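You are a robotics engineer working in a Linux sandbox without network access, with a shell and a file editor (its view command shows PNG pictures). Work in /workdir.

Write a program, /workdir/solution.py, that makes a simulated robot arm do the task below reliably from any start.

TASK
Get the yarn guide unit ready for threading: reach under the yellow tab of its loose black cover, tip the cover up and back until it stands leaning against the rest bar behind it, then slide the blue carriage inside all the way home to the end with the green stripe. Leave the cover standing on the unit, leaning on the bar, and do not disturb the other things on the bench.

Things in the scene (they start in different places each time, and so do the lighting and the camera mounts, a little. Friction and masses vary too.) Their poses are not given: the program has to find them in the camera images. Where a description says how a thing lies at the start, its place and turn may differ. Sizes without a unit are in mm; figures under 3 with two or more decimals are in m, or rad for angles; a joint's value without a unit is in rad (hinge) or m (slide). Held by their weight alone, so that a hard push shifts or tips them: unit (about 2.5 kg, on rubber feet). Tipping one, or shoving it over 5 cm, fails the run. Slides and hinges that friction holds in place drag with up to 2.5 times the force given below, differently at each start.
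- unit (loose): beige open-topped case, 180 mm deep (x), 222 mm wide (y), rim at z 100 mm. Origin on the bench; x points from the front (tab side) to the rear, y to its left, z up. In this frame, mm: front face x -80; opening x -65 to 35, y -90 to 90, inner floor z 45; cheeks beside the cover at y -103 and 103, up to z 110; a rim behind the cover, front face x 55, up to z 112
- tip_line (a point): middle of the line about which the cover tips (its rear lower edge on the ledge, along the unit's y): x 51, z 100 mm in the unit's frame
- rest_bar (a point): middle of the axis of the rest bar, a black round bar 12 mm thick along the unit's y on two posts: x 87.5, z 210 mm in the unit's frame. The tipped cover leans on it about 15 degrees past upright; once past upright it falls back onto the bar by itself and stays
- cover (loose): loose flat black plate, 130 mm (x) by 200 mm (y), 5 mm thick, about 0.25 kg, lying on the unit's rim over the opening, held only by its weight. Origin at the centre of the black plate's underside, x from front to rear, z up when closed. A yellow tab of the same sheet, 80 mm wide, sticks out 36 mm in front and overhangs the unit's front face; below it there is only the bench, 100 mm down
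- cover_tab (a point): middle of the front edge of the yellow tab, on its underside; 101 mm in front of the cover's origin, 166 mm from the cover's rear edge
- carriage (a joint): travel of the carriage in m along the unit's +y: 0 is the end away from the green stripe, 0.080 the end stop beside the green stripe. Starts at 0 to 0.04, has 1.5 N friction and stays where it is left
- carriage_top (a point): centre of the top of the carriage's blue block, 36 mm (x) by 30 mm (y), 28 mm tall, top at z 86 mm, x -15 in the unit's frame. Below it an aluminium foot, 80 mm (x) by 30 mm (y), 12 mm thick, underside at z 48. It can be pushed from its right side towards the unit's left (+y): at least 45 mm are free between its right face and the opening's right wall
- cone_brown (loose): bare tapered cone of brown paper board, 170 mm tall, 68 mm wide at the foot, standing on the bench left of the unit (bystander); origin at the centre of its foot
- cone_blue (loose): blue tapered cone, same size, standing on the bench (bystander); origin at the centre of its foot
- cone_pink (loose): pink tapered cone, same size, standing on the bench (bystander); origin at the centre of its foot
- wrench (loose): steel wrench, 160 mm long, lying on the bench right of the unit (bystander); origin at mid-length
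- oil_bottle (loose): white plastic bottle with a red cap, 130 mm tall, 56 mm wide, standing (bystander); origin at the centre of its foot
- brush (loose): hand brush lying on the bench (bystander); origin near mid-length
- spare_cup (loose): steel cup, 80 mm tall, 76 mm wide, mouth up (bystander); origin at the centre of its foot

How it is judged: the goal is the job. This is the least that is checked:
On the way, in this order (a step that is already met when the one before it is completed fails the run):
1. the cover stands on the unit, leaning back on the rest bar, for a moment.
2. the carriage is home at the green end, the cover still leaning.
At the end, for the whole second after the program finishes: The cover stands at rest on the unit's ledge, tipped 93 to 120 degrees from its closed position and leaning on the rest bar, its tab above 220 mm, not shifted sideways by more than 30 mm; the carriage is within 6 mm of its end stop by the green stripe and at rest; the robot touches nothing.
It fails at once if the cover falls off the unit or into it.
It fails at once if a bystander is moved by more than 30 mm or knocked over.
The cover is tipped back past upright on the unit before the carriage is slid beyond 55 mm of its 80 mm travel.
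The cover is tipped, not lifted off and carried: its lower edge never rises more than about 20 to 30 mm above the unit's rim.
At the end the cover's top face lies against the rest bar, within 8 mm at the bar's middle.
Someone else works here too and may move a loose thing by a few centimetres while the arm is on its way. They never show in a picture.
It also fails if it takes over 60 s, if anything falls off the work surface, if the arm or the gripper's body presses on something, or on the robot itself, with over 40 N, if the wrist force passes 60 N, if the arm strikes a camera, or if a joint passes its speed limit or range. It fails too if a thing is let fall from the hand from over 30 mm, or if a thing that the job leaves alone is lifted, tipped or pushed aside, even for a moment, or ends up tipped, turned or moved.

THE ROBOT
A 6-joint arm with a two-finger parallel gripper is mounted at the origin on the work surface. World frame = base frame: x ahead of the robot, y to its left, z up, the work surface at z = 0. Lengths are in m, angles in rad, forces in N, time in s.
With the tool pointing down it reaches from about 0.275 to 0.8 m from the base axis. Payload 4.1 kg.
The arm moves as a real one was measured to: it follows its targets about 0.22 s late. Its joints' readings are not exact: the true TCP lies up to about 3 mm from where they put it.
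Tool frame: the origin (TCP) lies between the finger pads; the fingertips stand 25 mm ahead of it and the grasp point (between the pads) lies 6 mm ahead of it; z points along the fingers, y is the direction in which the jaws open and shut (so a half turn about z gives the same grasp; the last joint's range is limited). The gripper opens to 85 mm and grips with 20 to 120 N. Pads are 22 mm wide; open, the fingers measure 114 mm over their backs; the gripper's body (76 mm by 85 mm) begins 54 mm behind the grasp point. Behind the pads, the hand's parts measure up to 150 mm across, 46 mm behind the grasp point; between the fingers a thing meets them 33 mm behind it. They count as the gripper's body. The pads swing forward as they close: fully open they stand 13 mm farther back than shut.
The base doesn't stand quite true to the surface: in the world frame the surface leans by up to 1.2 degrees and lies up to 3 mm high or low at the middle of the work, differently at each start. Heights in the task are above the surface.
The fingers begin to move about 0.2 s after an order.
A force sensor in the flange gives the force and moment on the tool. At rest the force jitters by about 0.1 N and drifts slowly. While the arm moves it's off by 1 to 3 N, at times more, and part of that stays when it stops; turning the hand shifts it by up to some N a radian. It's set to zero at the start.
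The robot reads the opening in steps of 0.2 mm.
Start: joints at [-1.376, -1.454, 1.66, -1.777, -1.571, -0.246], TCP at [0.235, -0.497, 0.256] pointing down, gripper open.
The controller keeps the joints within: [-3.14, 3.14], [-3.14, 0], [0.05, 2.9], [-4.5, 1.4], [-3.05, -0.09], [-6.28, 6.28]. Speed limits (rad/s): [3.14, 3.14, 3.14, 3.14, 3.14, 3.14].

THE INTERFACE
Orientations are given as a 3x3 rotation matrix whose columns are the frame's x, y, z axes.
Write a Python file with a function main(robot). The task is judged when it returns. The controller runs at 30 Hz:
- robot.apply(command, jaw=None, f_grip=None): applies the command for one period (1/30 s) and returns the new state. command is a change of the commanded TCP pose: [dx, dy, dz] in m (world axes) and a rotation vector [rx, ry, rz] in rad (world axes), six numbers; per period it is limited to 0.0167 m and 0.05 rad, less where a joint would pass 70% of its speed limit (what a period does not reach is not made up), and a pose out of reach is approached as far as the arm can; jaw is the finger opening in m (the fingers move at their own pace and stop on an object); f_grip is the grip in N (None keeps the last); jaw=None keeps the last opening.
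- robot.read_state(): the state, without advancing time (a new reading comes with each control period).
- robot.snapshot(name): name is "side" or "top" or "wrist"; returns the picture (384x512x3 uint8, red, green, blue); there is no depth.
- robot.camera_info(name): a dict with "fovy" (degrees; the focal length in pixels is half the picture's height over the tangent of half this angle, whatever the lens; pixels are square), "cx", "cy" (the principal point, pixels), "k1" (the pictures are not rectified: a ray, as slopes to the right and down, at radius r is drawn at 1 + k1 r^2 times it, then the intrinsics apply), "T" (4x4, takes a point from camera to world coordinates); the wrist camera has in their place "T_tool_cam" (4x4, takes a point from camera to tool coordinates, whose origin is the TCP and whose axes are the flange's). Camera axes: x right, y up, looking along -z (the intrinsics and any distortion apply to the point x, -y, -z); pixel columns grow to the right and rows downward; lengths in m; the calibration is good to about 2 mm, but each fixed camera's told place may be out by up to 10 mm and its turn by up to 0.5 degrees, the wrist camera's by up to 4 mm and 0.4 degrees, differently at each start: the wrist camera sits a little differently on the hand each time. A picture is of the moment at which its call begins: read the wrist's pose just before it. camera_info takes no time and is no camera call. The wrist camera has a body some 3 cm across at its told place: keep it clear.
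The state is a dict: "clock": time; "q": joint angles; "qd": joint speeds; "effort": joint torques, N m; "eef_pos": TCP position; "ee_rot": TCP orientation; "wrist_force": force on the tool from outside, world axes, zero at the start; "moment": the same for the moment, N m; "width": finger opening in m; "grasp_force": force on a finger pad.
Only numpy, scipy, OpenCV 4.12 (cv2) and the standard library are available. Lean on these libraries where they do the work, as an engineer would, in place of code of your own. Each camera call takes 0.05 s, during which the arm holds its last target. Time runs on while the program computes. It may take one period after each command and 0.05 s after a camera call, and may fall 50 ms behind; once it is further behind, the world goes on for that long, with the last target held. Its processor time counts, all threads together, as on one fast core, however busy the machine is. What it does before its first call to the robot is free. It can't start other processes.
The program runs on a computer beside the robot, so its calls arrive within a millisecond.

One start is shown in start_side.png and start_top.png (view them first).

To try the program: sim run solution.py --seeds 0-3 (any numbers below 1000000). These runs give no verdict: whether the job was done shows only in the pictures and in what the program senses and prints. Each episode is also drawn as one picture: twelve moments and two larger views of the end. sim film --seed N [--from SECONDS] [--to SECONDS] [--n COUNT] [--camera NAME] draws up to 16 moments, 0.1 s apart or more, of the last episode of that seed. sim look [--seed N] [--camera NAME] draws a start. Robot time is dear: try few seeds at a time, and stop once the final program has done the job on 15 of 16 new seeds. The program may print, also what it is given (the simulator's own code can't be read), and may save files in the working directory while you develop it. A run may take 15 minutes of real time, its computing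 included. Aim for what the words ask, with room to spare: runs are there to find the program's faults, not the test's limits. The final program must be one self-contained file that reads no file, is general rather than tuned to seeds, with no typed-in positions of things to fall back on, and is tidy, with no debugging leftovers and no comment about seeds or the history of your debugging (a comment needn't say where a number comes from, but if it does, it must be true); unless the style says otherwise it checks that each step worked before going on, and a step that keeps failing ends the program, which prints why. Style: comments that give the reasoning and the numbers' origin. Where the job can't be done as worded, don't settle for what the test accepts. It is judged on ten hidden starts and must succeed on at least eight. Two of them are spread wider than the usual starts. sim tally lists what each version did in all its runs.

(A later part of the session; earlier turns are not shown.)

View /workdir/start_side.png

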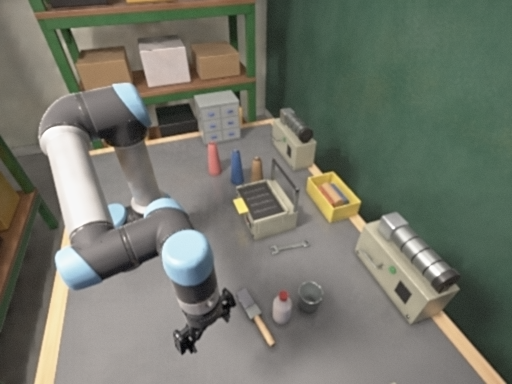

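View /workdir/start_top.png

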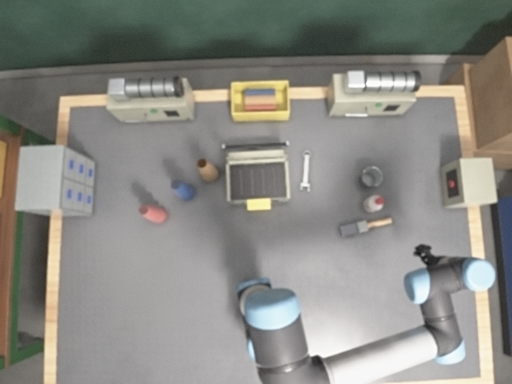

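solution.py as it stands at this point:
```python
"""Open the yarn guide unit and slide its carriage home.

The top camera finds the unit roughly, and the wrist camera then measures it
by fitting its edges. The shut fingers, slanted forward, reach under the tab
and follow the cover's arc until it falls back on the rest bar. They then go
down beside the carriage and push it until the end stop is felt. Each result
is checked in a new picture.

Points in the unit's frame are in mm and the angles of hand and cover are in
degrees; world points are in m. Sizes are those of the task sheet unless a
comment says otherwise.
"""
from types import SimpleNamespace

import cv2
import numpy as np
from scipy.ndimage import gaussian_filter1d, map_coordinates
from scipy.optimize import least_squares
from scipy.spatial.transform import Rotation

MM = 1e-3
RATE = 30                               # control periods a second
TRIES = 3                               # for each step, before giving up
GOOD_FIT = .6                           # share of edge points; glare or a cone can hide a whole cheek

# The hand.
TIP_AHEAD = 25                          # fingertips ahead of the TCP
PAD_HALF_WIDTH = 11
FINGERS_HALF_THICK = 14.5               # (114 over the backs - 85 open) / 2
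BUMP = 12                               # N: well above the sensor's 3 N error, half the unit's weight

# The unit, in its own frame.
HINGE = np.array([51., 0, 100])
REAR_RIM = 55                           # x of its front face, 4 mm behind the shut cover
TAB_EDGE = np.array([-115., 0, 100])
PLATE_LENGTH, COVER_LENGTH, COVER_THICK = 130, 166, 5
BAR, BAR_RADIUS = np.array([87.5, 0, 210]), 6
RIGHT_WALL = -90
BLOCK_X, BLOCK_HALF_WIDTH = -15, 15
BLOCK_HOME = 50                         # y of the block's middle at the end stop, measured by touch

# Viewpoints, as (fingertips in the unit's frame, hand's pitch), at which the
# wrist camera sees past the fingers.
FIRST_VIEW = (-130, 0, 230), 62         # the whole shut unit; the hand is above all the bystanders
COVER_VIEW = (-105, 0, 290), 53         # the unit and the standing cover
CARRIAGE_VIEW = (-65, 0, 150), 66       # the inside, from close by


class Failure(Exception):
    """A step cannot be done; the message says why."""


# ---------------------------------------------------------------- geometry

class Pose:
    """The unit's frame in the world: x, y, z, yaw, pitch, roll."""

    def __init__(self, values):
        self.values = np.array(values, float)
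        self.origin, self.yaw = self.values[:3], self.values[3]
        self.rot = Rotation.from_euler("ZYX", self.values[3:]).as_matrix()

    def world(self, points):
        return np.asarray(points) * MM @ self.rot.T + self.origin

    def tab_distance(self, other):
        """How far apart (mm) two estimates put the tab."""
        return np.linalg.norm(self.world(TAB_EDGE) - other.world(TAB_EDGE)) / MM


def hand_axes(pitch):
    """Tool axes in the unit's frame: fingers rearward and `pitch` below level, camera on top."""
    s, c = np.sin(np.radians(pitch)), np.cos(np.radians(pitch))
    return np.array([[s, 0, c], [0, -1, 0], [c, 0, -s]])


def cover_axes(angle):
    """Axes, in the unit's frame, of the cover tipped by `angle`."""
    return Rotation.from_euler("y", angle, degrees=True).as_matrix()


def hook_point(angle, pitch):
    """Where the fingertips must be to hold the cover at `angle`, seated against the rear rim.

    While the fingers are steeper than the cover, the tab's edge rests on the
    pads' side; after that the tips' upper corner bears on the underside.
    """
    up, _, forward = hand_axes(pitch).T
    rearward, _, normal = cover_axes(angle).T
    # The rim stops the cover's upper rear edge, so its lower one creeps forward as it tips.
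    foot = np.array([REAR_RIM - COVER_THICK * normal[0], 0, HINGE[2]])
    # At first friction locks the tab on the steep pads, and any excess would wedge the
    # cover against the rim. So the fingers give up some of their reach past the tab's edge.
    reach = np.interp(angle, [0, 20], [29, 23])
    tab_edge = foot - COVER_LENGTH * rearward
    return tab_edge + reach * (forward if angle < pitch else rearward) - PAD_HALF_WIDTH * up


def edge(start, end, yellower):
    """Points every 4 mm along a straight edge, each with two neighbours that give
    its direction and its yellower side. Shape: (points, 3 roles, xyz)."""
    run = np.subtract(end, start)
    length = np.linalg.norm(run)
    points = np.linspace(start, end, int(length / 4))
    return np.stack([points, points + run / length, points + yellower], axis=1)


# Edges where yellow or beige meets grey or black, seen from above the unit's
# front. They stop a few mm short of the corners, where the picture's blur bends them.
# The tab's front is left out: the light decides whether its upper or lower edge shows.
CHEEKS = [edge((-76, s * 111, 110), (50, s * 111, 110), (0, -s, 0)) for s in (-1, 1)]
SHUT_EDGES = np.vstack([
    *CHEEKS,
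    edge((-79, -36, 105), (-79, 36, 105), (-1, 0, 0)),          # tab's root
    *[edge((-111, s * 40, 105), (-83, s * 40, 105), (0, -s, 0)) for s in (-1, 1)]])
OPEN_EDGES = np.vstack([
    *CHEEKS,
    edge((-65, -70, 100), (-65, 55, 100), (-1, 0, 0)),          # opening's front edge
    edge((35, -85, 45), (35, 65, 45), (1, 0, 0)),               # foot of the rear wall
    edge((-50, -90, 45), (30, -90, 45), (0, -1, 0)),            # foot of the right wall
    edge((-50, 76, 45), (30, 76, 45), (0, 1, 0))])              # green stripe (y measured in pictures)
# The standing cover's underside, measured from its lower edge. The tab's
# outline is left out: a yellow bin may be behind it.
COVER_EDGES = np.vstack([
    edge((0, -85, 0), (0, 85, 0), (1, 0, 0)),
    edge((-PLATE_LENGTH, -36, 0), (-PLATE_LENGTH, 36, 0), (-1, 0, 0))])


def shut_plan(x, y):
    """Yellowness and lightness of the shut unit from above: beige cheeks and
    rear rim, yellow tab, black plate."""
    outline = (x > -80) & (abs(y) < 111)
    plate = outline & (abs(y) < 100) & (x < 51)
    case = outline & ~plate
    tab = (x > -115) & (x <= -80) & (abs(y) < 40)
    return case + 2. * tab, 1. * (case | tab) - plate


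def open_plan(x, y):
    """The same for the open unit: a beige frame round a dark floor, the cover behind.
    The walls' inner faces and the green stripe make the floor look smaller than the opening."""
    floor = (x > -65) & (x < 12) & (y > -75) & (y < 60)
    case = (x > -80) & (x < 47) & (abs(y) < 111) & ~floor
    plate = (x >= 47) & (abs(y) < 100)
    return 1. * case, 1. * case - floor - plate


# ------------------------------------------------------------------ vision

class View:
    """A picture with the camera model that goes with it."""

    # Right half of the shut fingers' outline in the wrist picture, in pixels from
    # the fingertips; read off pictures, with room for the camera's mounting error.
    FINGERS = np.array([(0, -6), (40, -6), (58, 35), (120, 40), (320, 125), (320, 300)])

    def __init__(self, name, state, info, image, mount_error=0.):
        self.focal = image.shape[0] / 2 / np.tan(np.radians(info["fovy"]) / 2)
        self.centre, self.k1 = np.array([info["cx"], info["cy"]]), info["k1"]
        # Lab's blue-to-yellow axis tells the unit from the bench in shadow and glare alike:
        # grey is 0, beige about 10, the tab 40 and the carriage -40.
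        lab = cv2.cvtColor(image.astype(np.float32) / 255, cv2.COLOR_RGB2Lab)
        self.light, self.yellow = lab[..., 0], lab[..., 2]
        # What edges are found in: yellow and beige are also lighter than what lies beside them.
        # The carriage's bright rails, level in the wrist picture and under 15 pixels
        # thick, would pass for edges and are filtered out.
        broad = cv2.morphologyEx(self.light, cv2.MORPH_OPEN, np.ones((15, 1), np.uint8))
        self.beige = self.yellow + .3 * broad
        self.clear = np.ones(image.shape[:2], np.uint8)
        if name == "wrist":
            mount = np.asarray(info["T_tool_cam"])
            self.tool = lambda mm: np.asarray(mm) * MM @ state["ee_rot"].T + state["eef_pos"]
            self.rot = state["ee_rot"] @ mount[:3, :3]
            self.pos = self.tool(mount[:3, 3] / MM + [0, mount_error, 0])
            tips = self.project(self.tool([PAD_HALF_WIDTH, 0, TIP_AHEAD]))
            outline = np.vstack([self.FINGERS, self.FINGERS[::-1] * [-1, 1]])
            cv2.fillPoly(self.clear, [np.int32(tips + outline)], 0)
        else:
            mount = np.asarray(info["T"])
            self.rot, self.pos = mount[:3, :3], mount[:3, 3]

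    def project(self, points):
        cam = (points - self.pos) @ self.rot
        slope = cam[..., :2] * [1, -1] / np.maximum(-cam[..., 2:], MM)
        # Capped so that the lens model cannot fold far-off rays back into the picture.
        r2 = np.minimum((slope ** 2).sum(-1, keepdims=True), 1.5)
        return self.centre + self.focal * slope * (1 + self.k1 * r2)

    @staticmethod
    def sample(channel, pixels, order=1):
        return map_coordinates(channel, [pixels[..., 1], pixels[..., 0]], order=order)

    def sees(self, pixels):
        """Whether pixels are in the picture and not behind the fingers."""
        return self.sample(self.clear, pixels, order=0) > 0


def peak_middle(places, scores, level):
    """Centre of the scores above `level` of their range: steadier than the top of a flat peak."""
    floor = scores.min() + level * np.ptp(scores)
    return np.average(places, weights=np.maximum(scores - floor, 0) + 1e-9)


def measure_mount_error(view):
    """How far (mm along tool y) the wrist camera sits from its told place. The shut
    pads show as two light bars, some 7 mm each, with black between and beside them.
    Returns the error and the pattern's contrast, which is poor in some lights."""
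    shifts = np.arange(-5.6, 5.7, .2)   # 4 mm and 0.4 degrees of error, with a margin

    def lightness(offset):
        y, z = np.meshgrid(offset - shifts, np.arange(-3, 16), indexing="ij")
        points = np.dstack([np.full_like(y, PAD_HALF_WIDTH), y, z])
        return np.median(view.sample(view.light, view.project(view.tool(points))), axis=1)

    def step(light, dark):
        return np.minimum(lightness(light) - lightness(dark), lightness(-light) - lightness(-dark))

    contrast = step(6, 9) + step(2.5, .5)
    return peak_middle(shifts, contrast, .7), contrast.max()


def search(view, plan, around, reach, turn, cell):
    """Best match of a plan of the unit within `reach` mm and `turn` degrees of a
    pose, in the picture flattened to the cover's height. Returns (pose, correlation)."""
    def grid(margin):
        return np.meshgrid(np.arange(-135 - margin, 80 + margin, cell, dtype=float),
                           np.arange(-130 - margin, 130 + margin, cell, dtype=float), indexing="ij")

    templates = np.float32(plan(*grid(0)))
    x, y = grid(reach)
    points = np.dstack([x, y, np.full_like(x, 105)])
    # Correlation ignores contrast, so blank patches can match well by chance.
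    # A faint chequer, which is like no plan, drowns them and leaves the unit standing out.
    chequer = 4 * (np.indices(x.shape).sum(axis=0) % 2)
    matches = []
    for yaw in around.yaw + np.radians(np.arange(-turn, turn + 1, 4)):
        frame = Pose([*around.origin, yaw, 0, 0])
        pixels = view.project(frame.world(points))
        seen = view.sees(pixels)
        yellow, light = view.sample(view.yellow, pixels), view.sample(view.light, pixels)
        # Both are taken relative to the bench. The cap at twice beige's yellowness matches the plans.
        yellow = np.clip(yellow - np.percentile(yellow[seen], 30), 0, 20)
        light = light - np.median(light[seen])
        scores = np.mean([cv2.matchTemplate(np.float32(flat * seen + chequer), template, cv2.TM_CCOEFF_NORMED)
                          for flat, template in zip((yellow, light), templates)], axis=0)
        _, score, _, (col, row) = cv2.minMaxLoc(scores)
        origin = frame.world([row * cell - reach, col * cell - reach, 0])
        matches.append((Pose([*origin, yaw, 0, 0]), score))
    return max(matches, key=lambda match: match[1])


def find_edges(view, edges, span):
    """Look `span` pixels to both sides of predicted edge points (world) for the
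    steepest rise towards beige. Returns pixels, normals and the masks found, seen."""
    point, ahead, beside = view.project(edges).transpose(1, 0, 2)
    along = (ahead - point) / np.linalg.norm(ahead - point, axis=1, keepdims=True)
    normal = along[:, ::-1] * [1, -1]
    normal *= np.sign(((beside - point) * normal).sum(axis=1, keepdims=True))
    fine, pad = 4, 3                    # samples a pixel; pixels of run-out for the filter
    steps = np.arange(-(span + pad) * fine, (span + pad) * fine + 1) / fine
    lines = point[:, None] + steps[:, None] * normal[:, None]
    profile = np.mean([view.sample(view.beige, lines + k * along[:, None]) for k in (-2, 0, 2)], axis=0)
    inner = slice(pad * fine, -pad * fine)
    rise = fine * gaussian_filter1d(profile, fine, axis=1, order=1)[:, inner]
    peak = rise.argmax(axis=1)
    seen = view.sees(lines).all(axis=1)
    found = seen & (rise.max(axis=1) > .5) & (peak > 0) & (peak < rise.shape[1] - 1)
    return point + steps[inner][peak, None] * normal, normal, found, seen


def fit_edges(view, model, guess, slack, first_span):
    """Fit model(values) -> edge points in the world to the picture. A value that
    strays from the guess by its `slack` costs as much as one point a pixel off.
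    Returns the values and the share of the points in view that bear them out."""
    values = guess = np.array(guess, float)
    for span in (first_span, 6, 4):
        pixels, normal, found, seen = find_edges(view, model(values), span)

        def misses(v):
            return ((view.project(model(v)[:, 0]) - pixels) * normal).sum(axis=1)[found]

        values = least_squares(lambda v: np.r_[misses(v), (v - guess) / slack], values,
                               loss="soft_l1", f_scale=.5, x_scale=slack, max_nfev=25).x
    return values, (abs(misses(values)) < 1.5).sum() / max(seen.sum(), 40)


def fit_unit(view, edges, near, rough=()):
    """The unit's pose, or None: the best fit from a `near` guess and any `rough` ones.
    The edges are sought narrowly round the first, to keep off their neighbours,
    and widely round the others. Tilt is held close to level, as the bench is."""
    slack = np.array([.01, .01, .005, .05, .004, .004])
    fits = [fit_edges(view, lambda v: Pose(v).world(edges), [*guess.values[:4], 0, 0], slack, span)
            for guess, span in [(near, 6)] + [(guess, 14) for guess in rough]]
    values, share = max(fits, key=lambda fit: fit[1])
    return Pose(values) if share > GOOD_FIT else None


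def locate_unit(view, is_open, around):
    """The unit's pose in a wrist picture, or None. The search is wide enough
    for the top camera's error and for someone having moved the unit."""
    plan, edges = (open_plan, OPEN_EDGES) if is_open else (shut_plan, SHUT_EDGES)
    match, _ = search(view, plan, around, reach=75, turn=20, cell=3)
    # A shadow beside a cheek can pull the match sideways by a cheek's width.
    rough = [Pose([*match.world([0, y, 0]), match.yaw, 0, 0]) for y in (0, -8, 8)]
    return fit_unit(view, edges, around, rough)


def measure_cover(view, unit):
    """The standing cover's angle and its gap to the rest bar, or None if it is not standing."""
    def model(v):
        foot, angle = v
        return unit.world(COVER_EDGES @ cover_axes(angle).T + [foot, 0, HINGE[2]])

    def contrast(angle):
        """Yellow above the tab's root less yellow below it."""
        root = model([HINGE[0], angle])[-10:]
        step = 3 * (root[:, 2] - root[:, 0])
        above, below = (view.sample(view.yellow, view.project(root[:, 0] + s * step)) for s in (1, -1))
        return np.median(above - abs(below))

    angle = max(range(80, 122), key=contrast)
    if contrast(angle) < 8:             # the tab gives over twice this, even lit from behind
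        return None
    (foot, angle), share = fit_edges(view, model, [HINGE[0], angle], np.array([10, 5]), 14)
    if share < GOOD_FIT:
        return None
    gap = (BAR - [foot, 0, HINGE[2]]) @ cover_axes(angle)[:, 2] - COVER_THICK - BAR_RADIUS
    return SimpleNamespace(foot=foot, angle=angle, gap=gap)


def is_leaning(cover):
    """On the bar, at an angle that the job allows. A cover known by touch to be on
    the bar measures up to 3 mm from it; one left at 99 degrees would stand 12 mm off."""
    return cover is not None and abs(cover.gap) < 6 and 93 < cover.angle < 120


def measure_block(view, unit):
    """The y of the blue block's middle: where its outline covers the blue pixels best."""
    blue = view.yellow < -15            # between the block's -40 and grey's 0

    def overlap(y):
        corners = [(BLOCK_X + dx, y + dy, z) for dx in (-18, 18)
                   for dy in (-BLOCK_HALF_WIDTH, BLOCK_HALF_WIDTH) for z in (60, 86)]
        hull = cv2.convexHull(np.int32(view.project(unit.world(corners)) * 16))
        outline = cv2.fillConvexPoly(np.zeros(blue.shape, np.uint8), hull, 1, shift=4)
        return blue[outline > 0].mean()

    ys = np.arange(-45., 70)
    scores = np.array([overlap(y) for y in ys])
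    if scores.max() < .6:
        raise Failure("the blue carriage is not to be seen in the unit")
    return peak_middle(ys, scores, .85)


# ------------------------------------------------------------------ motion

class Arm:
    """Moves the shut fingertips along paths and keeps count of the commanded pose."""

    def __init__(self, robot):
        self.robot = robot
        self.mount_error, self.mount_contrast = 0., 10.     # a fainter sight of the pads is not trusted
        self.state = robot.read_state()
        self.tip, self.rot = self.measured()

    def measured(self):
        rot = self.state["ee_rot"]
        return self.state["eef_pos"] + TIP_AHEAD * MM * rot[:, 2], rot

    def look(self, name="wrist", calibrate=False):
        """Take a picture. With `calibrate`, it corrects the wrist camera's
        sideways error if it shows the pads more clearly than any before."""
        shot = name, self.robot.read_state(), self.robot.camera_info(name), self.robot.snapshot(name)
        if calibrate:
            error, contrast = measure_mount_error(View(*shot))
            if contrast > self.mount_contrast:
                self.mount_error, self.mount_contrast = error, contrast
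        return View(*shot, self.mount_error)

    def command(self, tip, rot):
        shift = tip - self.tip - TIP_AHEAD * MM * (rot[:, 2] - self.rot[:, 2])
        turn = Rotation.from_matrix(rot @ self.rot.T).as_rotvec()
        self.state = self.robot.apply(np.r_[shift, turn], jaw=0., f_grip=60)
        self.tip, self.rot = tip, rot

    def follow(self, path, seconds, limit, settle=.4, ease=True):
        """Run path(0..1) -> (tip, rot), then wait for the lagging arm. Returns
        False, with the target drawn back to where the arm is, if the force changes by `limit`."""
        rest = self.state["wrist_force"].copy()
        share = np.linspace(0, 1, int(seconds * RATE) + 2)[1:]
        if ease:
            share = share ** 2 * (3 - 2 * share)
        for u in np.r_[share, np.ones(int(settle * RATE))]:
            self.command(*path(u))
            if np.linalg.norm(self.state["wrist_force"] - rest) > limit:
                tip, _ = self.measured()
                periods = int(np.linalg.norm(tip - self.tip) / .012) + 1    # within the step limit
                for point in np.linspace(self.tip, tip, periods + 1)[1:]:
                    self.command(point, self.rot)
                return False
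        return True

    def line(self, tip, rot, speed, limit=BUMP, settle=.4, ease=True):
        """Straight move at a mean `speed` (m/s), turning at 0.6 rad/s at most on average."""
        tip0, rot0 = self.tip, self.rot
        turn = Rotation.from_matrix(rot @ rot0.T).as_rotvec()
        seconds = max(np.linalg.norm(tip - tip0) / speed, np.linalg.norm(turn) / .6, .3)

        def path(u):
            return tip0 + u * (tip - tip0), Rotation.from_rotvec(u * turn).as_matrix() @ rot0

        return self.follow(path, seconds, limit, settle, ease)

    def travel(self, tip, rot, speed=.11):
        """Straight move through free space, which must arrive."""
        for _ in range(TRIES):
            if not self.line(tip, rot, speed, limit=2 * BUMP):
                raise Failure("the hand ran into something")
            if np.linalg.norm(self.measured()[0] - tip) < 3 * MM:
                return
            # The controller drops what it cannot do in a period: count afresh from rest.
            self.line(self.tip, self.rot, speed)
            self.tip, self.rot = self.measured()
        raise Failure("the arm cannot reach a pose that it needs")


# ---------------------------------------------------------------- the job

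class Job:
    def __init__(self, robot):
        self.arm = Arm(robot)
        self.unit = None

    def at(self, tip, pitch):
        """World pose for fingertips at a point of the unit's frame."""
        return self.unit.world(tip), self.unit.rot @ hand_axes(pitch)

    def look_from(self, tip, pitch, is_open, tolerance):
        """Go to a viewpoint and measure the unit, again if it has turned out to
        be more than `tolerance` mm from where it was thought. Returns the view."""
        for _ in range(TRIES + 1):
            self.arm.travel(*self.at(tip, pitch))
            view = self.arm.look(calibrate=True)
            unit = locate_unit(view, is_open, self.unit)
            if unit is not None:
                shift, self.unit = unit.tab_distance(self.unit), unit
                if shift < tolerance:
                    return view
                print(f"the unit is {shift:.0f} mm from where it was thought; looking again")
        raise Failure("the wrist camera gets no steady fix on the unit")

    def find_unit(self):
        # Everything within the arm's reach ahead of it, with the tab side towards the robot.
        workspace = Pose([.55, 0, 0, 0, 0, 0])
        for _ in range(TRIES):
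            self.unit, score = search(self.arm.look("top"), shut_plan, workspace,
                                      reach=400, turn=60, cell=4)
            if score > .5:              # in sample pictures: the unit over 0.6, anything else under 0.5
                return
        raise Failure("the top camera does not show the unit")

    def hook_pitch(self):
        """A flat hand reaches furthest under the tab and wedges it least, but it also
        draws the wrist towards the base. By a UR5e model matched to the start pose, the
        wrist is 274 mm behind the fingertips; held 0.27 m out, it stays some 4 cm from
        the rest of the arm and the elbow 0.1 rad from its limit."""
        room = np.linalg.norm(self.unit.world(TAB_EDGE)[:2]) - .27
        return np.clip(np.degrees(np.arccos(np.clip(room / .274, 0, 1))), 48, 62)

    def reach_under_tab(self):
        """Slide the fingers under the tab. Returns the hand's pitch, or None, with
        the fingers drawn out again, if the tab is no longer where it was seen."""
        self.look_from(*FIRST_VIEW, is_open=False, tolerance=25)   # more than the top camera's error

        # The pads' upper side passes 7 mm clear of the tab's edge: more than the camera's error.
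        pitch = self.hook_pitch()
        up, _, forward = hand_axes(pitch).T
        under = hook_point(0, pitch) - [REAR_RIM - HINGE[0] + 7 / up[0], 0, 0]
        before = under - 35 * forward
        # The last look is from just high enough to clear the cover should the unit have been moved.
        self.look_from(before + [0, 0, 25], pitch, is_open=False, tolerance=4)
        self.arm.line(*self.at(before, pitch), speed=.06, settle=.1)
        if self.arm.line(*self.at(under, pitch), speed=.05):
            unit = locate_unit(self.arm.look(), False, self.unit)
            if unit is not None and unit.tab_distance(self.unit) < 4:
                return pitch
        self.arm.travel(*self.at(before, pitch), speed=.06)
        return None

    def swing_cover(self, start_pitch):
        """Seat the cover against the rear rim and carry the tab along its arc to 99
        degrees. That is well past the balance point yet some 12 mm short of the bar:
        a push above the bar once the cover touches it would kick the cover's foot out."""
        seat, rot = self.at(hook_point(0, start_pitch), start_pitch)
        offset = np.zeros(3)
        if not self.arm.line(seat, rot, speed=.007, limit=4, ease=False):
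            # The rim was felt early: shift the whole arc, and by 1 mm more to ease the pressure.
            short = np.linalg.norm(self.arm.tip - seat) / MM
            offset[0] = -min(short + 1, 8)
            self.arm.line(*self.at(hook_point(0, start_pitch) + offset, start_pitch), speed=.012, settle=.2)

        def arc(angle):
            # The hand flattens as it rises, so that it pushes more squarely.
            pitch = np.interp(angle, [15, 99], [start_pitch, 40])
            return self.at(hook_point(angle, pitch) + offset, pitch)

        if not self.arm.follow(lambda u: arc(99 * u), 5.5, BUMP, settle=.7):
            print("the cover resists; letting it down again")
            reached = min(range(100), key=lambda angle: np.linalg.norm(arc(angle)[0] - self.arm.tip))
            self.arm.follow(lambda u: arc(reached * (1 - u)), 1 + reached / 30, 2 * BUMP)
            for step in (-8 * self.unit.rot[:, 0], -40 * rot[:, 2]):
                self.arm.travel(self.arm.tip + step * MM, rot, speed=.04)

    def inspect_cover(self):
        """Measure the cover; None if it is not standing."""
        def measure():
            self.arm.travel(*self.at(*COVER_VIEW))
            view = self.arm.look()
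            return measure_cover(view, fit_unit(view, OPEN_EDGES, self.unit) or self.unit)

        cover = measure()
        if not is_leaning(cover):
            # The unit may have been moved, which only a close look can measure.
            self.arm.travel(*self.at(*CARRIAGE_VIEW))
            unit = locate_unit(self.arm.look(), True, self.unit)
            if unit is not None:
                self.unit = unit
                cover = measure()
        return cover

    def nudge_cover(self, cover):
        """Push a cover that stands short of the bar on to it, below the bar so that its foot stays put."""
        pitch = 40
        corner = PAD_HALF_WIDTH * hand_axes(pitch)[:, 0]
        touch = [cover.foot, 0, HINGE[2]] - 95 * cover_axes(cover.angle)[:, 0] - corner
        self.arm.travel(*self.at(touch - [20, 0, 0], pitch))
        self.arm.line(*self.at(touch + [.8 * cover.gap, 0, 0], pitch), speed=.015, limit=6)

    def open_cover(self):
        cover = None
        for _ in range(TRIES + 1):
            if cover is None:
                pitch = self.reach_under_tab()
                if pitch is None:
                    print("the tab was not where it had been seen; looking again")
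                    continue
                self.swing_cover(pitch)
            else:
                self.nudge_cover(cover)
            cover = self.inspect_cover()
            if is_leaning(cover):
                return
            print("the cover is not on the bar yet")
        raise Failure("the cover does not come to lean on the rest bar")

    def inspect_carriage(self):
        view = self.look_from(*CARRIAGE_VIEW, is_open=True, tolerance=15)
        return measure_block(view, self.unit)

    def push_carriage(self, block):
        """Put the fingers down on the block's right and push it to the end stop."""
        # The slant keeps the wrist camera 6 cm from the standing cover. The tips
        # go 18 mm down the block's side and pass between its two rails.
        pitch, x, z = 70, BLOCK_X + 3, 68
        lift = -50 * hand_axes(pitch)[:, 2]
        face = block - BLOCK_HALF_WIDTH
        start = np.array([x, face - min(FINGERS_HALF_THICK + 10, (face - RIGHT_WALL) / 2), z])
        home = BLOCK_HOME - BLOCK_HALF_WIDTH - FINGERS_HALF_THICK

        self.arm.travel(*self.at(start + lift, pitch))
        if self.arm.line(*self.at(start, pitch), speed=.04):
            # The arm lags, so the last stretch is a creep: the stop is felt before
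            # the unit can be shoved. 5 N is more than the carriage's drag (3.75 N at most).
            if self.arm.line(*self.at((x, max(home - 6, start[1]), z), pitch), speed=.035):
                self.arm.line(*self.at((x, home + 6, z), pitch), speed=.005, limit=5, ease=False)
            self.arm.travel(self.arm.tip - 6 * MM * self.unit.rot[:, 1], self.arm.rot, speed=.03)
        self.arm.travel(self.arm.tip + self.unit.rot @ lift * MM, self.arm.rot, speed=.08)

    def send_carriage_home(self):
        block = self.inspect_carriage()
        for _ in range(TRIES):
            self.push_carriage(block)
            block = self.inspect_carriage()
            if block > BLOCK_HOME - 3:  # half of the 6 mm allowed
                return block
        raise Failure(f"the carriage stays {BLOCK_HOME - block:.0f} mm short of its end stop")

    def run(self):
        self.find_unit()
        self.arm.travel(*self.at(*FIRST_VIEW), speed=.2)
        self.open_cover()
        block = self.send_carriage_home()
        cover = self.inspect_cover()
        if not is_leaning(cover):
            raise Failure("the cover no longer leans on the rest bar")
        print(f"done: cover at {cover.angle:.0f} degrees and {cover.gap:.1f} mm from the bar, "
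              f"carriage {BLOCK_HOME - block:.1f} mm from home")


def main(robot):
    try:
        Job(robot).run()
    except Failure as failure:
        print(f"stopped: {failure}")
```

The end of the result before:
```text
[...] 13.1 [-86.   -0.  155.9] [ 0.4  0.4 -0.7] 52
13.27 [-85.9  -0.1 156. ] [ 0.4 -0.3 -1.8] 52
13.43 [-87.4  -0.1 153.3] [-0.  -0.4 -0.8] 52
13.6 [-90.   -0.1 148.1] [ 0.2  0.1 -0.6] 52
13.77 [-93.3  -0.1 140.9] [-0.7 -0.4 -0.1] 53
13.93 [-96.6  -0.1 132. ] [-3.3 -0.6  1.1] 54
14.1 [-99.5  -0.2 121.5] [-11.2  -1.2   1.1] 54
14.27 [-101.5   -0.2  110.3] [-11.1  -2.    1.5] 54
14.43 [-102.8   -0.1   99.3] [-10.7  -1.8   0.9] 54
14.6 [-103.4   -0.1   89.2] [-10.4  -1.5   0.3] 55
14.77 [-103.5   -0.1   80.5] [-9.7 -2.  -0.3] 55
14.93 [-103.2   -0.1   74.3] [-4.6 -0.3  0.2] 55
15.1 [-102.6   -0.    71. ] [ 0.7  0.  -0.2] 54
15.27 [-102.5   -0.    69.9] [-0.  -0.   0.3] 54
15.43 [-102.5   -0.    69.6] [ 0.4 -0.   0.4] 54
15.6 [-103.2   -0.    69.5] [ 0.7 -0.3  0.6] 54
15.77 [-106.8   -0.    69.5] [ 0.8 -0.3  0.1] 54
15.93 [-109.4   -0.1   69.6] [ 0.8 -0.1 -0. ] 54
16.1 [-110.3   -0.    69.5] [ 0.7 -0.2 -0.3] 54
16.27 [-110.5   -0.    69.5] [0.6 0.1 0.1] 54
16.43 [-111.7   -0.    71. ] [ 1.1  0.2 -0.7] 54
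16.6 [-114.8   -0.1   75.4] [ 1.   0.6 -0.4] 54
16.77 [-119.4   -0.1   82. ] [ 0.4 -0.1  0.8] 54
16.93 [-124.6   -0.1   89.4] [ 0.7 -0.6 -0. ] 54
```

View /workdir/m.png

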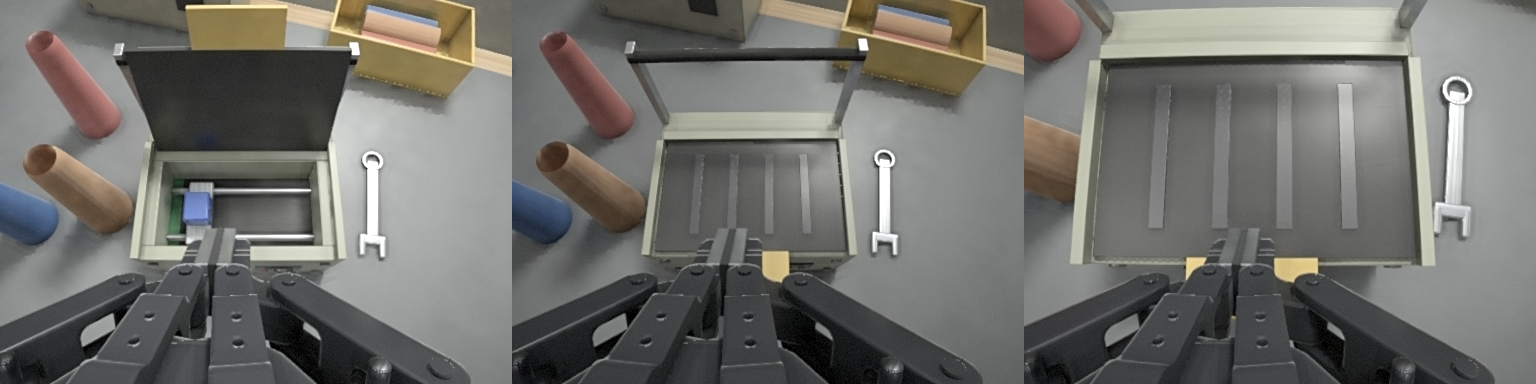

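```bash
cd /workdir; python3 - <<'E'
s=open('solution.py').read()
def rep(a,b):
    global s
    assert s.count(a)==1,a
    s=s.replace(a,b)
rep("BUMP = 12                               # N: well above the sensor's 3 N error, half the unit's weight","BUMP = 10                               # N: well over the sensor's 3 N error; the unit was seen to slide at 11")
rep('''        def arc(angle):
''','''        def arc(angle, back=0.):
''')
rep("hook_point(angle, pitch) + offset, pitch)","hook_point(angle, pitch) + offset - [back, 0, 0], pitch)")
rep('''            self.arm.follow(lambda u: arc(reached * (1 - u)), 1 + reached / 30, 2 * BUMP)
            for step in (-8 * self.unit.rot[:, 0], -40 * rot[:, 2]):
''','''            # Drawing back on the way down keeps the tab from wedging.
            self.arm.follow(lambda u: arc(reached * (1 - u), back=6 * u), 1 + reached / 30, 2 * BUMP)
            for step in (-4 * self.unit.rot[:, 0], -40 * rot[:, 2]):
''')
rep("speed=.005, limit=5","speed=.004, limit=5")
open('solution.py','w').write(s)
E
sim run solution.py --seeds 2000-2007
```

```text
seed 2000: ran (34.86 s, 1.49 s of it while the program computed)
  peaks (forces smoothed over 0.04 s; joint_speed as a share of its limit): {'wrist_N': 10.45, 'joint_speed': 0.37}
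  printed:
    done: cover at 105 degrees and -0.4 mm from the bar, carriage -0.2 mm from home
seed 2001: ran (33.86 s, 1.29 s of it while the program computed)
  peaks (forces smoothed over 0.04 s; joint_speed as a share of its limit): {'wrist_N': 9.52, 'joint_speed': 0.2}
  printed:
    done: cover at 105 degrees and -0.1 mm from the bar, carriage -0.1 mm from home
seed 2002: ran (33.57 s, 1.48 s of it while the program computed)
  peaks (forces smoothed over 0.04 s; joint_speed as a share of its limit): {'wrist_N': 10.25, 'joint_speed': 0.36}
  printed:
    done: cover at 105 degrees and 0.1 mm from the bar, carriage 0.3 mm from home
seed 2003: ran (34.72 s, 1.43 s of it while the program computed)
  peaks (forces smoothed over 0.04 s; joint_speed as a share of its limit): {'wrist_N': 8.88, 'joint_speed': 0.27}
  printed:
    the unit is 6 mm from where it was thought; looking again
    done: cover at 105 degrees and 0.2 mm from the bar, carriage -0.5 mm from home
seed 2004: ran (33.9 s, 1.23 s of it while the program computed)
  peaks (forces smoothed over 0.04 s; joint_speed as a share of its limit): {'wrist_N': 9.65, 'joint_speed': 0.24}
  printed:
    done: cover at 105 degrees and -0.3 mm from the bar, carriage 0.1 mm from home
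seed 2005: ran (34.57 s, 1.23 s of it while the program computed)
  peaks (forces smoothed over 0.04 s; joint_speed as a share of its limit): {'wrist_N': 8.88, 'joint_speed': 0.3}
  printed:
    done: cover at 104 degrees and 1.0 mm from the bar, carriage 0.7 mm from home
seed 2006: ran (34.05 s, 1.7 s of it while the program computed)
  peaks (forces smoothed over 0.04 s; joint_speed as a share of its limit): {'wrist_N': 8.85, 'joint_speed': 0.33}
  printed:
    the unit is 4 mm from where it was thought; looking again
    done: cover at 104 degrees and 0.4 mm from the bar, carriage -0.3 mm from home
seed 2007: ran (33.46 s, 1.32 s of it while the program computed)
  peaks (forces smoothed over 0.04 s; joint_speed as a share of its limit): {'wrist_N': 10.3, 'joint_speed': 0.29}
  printed:
    done: cover at 104 degrees and 0.3 mm from the bar, carriage 0.6 mm from home
seed 2000 drawn, picture: /workdir/pics/film_27_2000.png
seed 2001 drawn, picture: /workdir/pics/film_27_2001.png
seed 2002 drawn, picture: /workdir/pics/film_27_2002.png
seed 2003 drawn, picture: /workdir/pics/film_27_2003.png
seed 2004 drawn, picture: /workdir/pics/film_27_2004.png
seed 2005 drawn, picture: /workdir/pics/film_27_2005.png
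seed 2006 drawn, picture: /workdir/pics/film_27_2006.png
seed 2007 drawn, picture: /workdir/pics/film_27_2007.png
8 run
```

```bash
cd /workdir; sim run solution.py --seeds 2008-2015; cat > mont.py <<'E'
import cv2,numpy as np,glob
for k in (0,1):
    t=[]
    for s in range(2000+8*k,2008+8*k):
        im=cv2.imread(glob.glob(f'pics/film_*_{s}.png')[0]);e=cv2.resize(im[675:],(800,300),interpolation=cv2.INTER_AREA)
        cv2.putText(e,str(s),(5,40),0,.8,(0,0,255),2);t.append(e)
    cv2.imwrite(f'm{k}.png',np.vstack([np.hstack(t[i:i+2]) for i in range(0,8,2)]))
E
python3 mont.py; sim tally | tail -8
```

View /workdir/m0.png

View /workdir/m1.png

```text
seed 2008: ran (34.57 s, 1.1 s of it while the program computed)
  peaks (forces smoothed over 0.04 s; joint_speed as a share of its limit): {'wrist_N': 11.73, 'joint_speed': 0.36}
  printed:
    done: cover at 105 degrees and -0.2 mm from the bar, carriage -0.2 mm from home
seed 2009: ran (34.11 s, 1.71 s of it while the program computed)
  peaks (forces smoothed over 0.04 s; joint_speed as a share of its limit): {'wrist_N': 10.34, 'joint_speed': 0.36}
  printed:
    done: cover at 105 degrees and 0.0 mm from the bar, carriage 0.2 mm from home
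seed 2010: ran (33.59 s, 0.92 s of it while the program computed)
  peaks (forces smoothed over 0.04 s; joint_speed as a share of its limit): {'wrist_N': 9.01, 'joint_speed': 0.31}
  printed:
    done: cover at 105 degrees and 0.0 mm from the bar, carriage -0.1 mm from home
seed 2011: ran (34.54 s, 1.31 s of it while the program computed)
  peaks (forces smoothed over 0.04 s; joint_speed as a share of its limit): {'wrist_N': 9.06, 'joint_speed': 0.39}
  printed:
    done: cover at 105 degrees and -0.5 mm from the bar, carriage 0.5 mm from home
seed 2012: ran (34.03 s, 1.26 s of it while the program computed)
  peaks (forces smoothed over 0.04 s; joint_speed as a share of its limit): {'wrist_N': 9.45, 'joint_speed': 0.34}
  printed:
    done: cover at 105 degrees and -0.1 mm from the bar, carriage -0.1 mm from home
seed 2013: ran (33.21 s, 1.27 s of it while the program computed)
  peaks (forces smoothed over 0.04 s; joint_speed as a share of its limit): {'wrist_N': 9.58, 'joint_speed': 0.23}
  printed:
    done: cover at 105 degrees and -0.2 mm from the bar, carriage 0.5 mm from home
seed 2014: ran (35.37 s, 1.83 s of it while the program computed)
  peaks (forces smoothed over 0.04 s; joint_speed as a share of its limit): {'wrist_N': 10.34, 'joint_speed': 0.38}
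  printed:
    done: cover at 105 degrees and 0.0 mm from the bar, carriage 0.1 mm from home
seed 2015: ran (33.82 s, 1.39 s of it while the program computed)
  peaks (forces smoothed over 0.04 s; joint_speed as a share of its limit): {'wrist_N': 9.34, 'joint_speed': 0.24}
  printed:
    done: cover at 105 degrees and -1.1 mm from the bar, carriage 0.3 mm from home
seed 2008 drawn, picture: /workdir/pics/film_35_2008.png
seed 2009 drawn, picture: /workdir/pics/film_35_2009.png
seed 2010 drawn, picture: /workdir/pics/film_35_2010.png
seed 2011 drawn, picture: /workdir/pics/film_35_2011.png
seed 2012 drawn, picture: /workdir/pics/film_35_2012.png
seed 2013 drawn, picture: /workdir/pics/film_35_2013.png
seed 2014 drawn, picture: /workdir/pics/film_35_2014.png
seed 2015 drawn, picture: /workdir/pics/film_35_2015.png
8 run
version 3, probe.py: 2 runs, on seeds 1,3; peak wrist force 2 N, highest fall 0 mm, largest shift of a thing to be left alone 0 mm
version 4, dev.py: 1 runs, on seeds 0; peak wrist force 9 N, highest fall 0 mm, largest shift of a thing to be left alone 0 mm
version 5, dev.py: 1 runs, on seeds 0; peak wrist force 11 N, highest fall 0 mm, largest shift of a thing to be left alone 0 mm
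version 6, dev.py: 5 runs, on seeds 4-8; peak wrist force 12 N, highest fall 0 mm, largest shift of a thing to be left alone 0 mm
version 7, dev.py: 2 runs, on seeds 108,134; peak wrist force 12 N, highest fall 4 mm, largest shift of a thing to be left alone 0 mm
version 8, dev.py: 3 runs, on seeds 108,123,134; peak wrist force 10 N, highest fall 0 mm, largest shift of a thing to be left alone 0 mm
version 9, dev.py: 1 runs, on seeds 126; peak wrist force 12 N, highest fall 0 mm, largest shift of a thing to be left alone 0 mm
version 10, solution.py as it stands: 16 runs, on seeds 2000-2015; peak wrist force 12 N, highest fall 0 mm, largest shift of a thing to be left alone 0 mm
```

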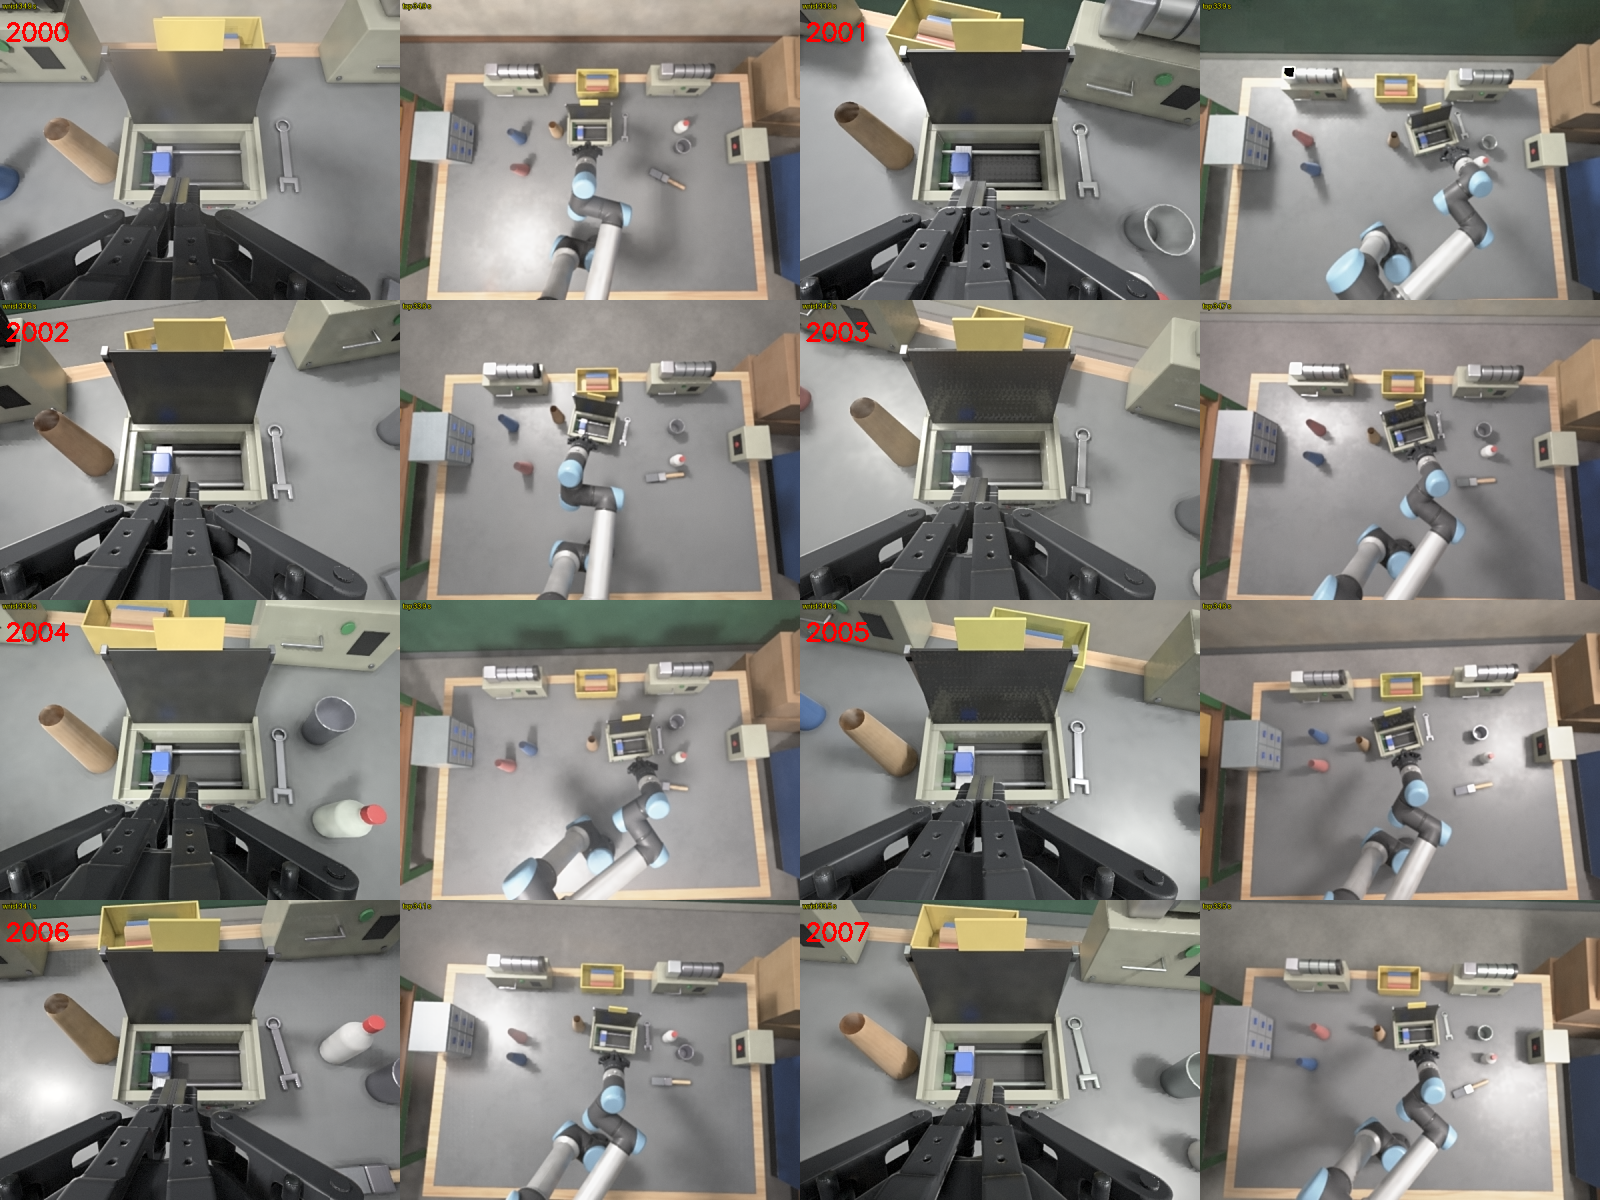

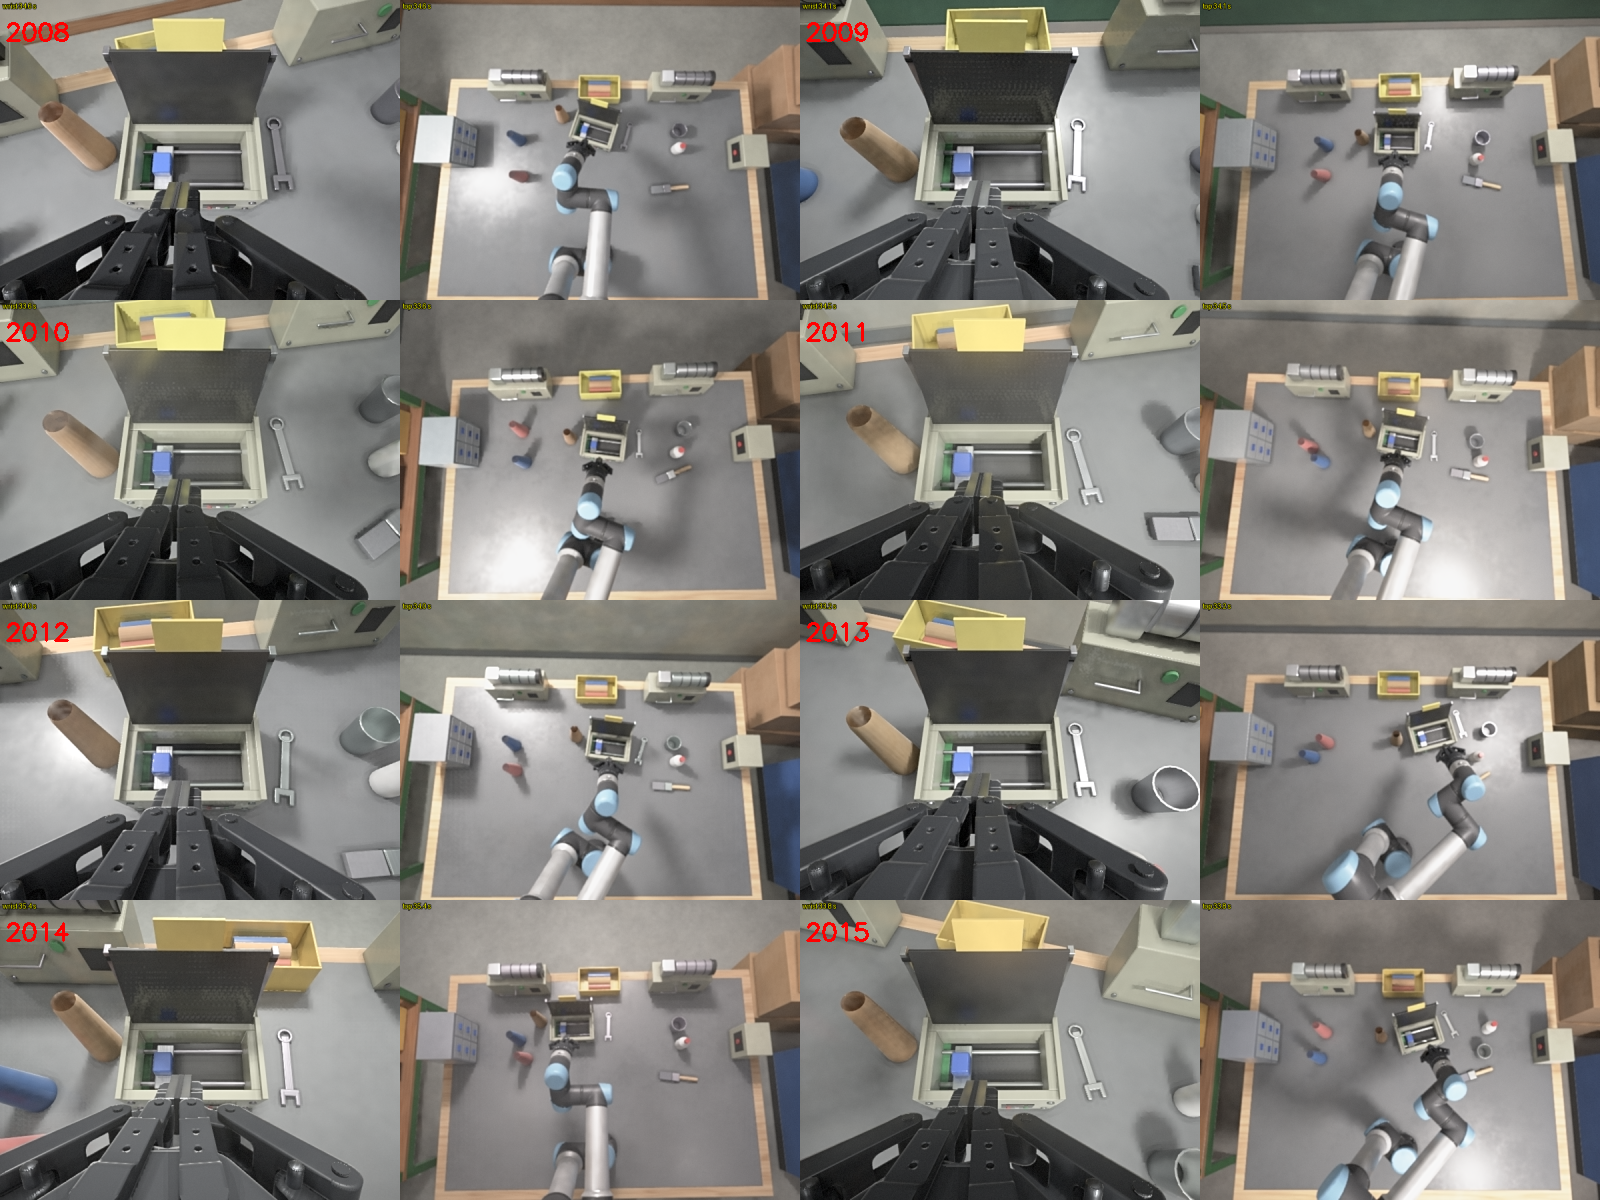

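```bash
cd /workdir; sim film --seed 2001 --from 5 --to 11 --n 4 --camera side; sim film --seed 2001 --from 5 --to 11 --n 4 --camera top; mkdir -p dev; mv t*.py probe.py dev.py shim.py vis.py kin.py mont.py looks.txt m*.png z.png p_*.png data dev/; rm -rf __pycache__; python3 -c "
import cv2,glob,numpy as np
f=sorted(glob.glob('pics/part_*_2001.png'));I=[cv2.imread(x) for x in f];cv2.imwrite('dev/m.png',np.vstack(I))"; ls; sim tally | tail -1
```

View /workdir/dev/m.png

```text
picture: /workdir/pics/part_2_2001.png
picture: /workdir/pics/part_3_2001.png
dev
pics
solution.py
start_side.png
start_top.png
version 10, solution.py as it stands: 16 runs, on seeds 2000-2015; peak wrist force 12 N, highest fall 0 mm, largest shift of a thing to be left alone 0 mm
```

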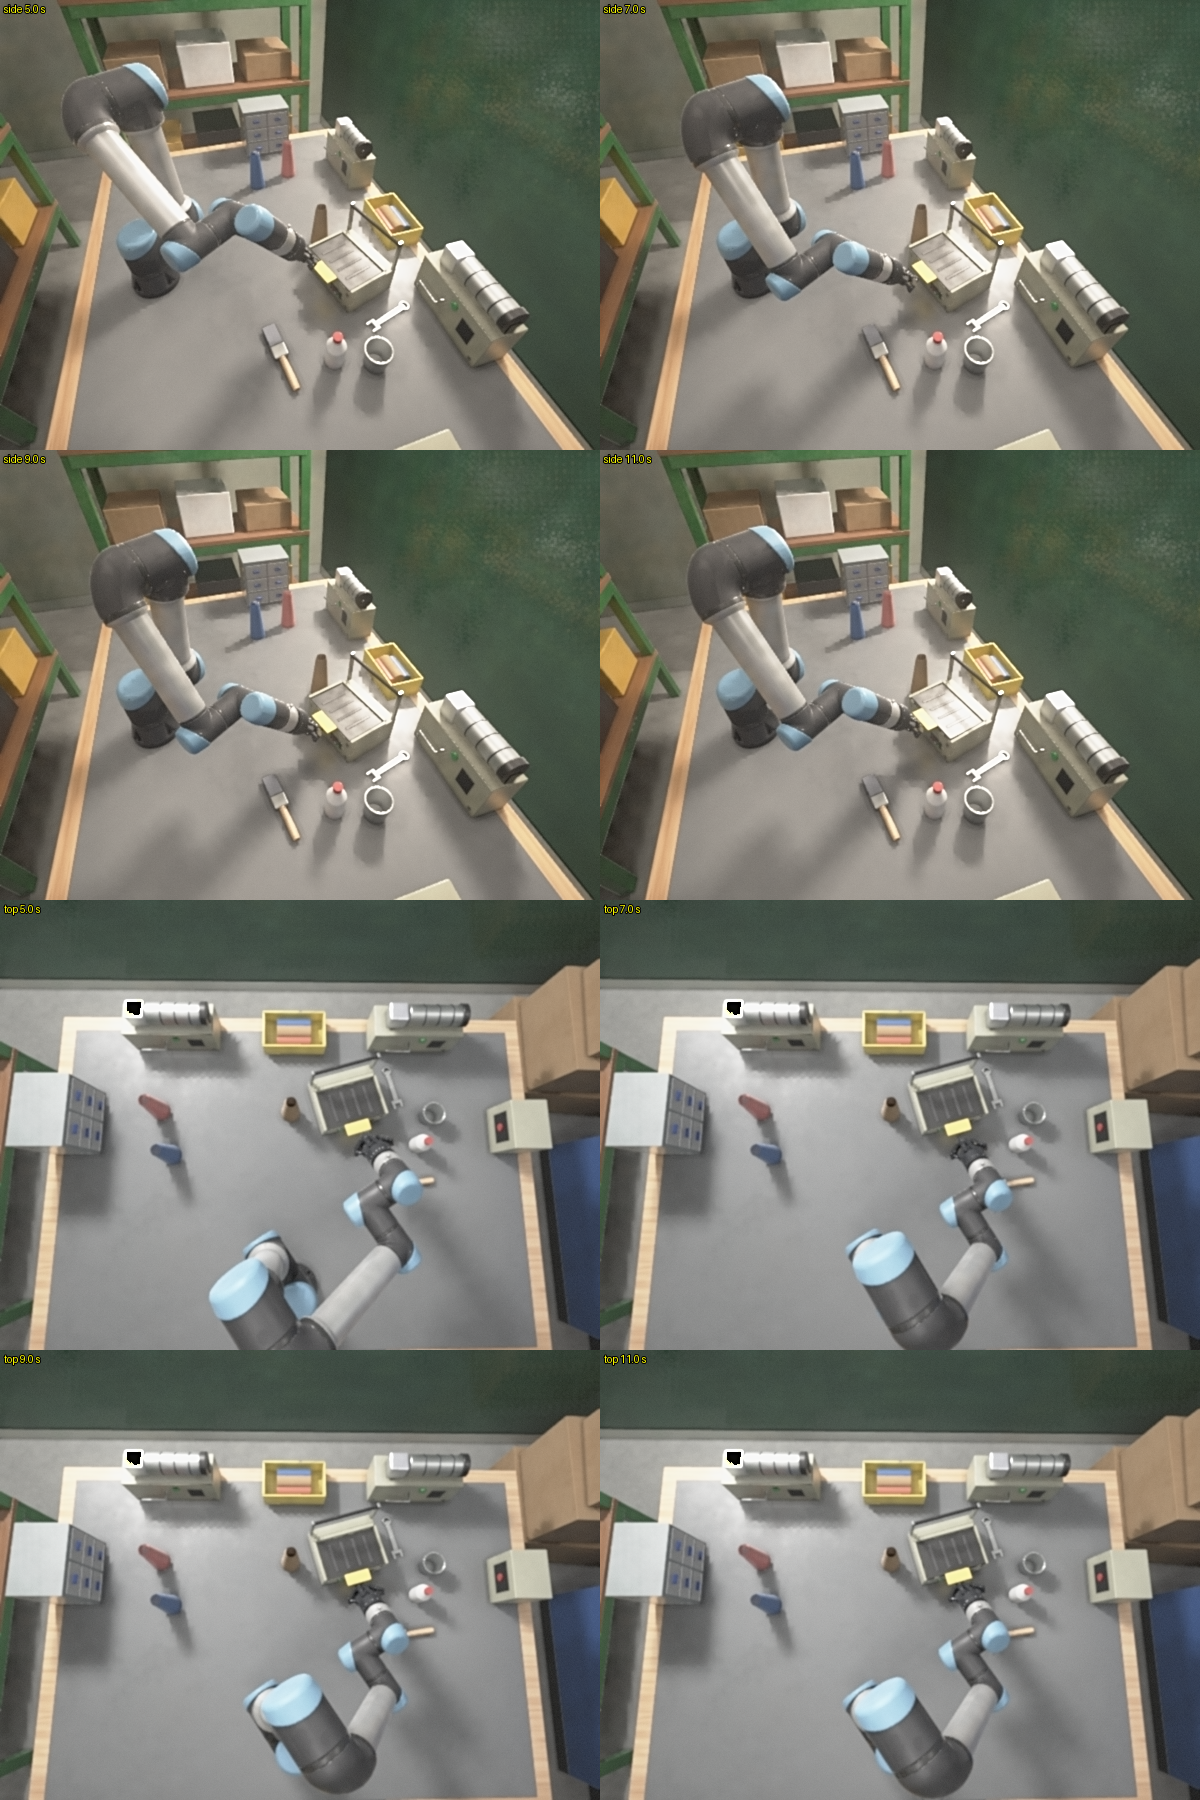

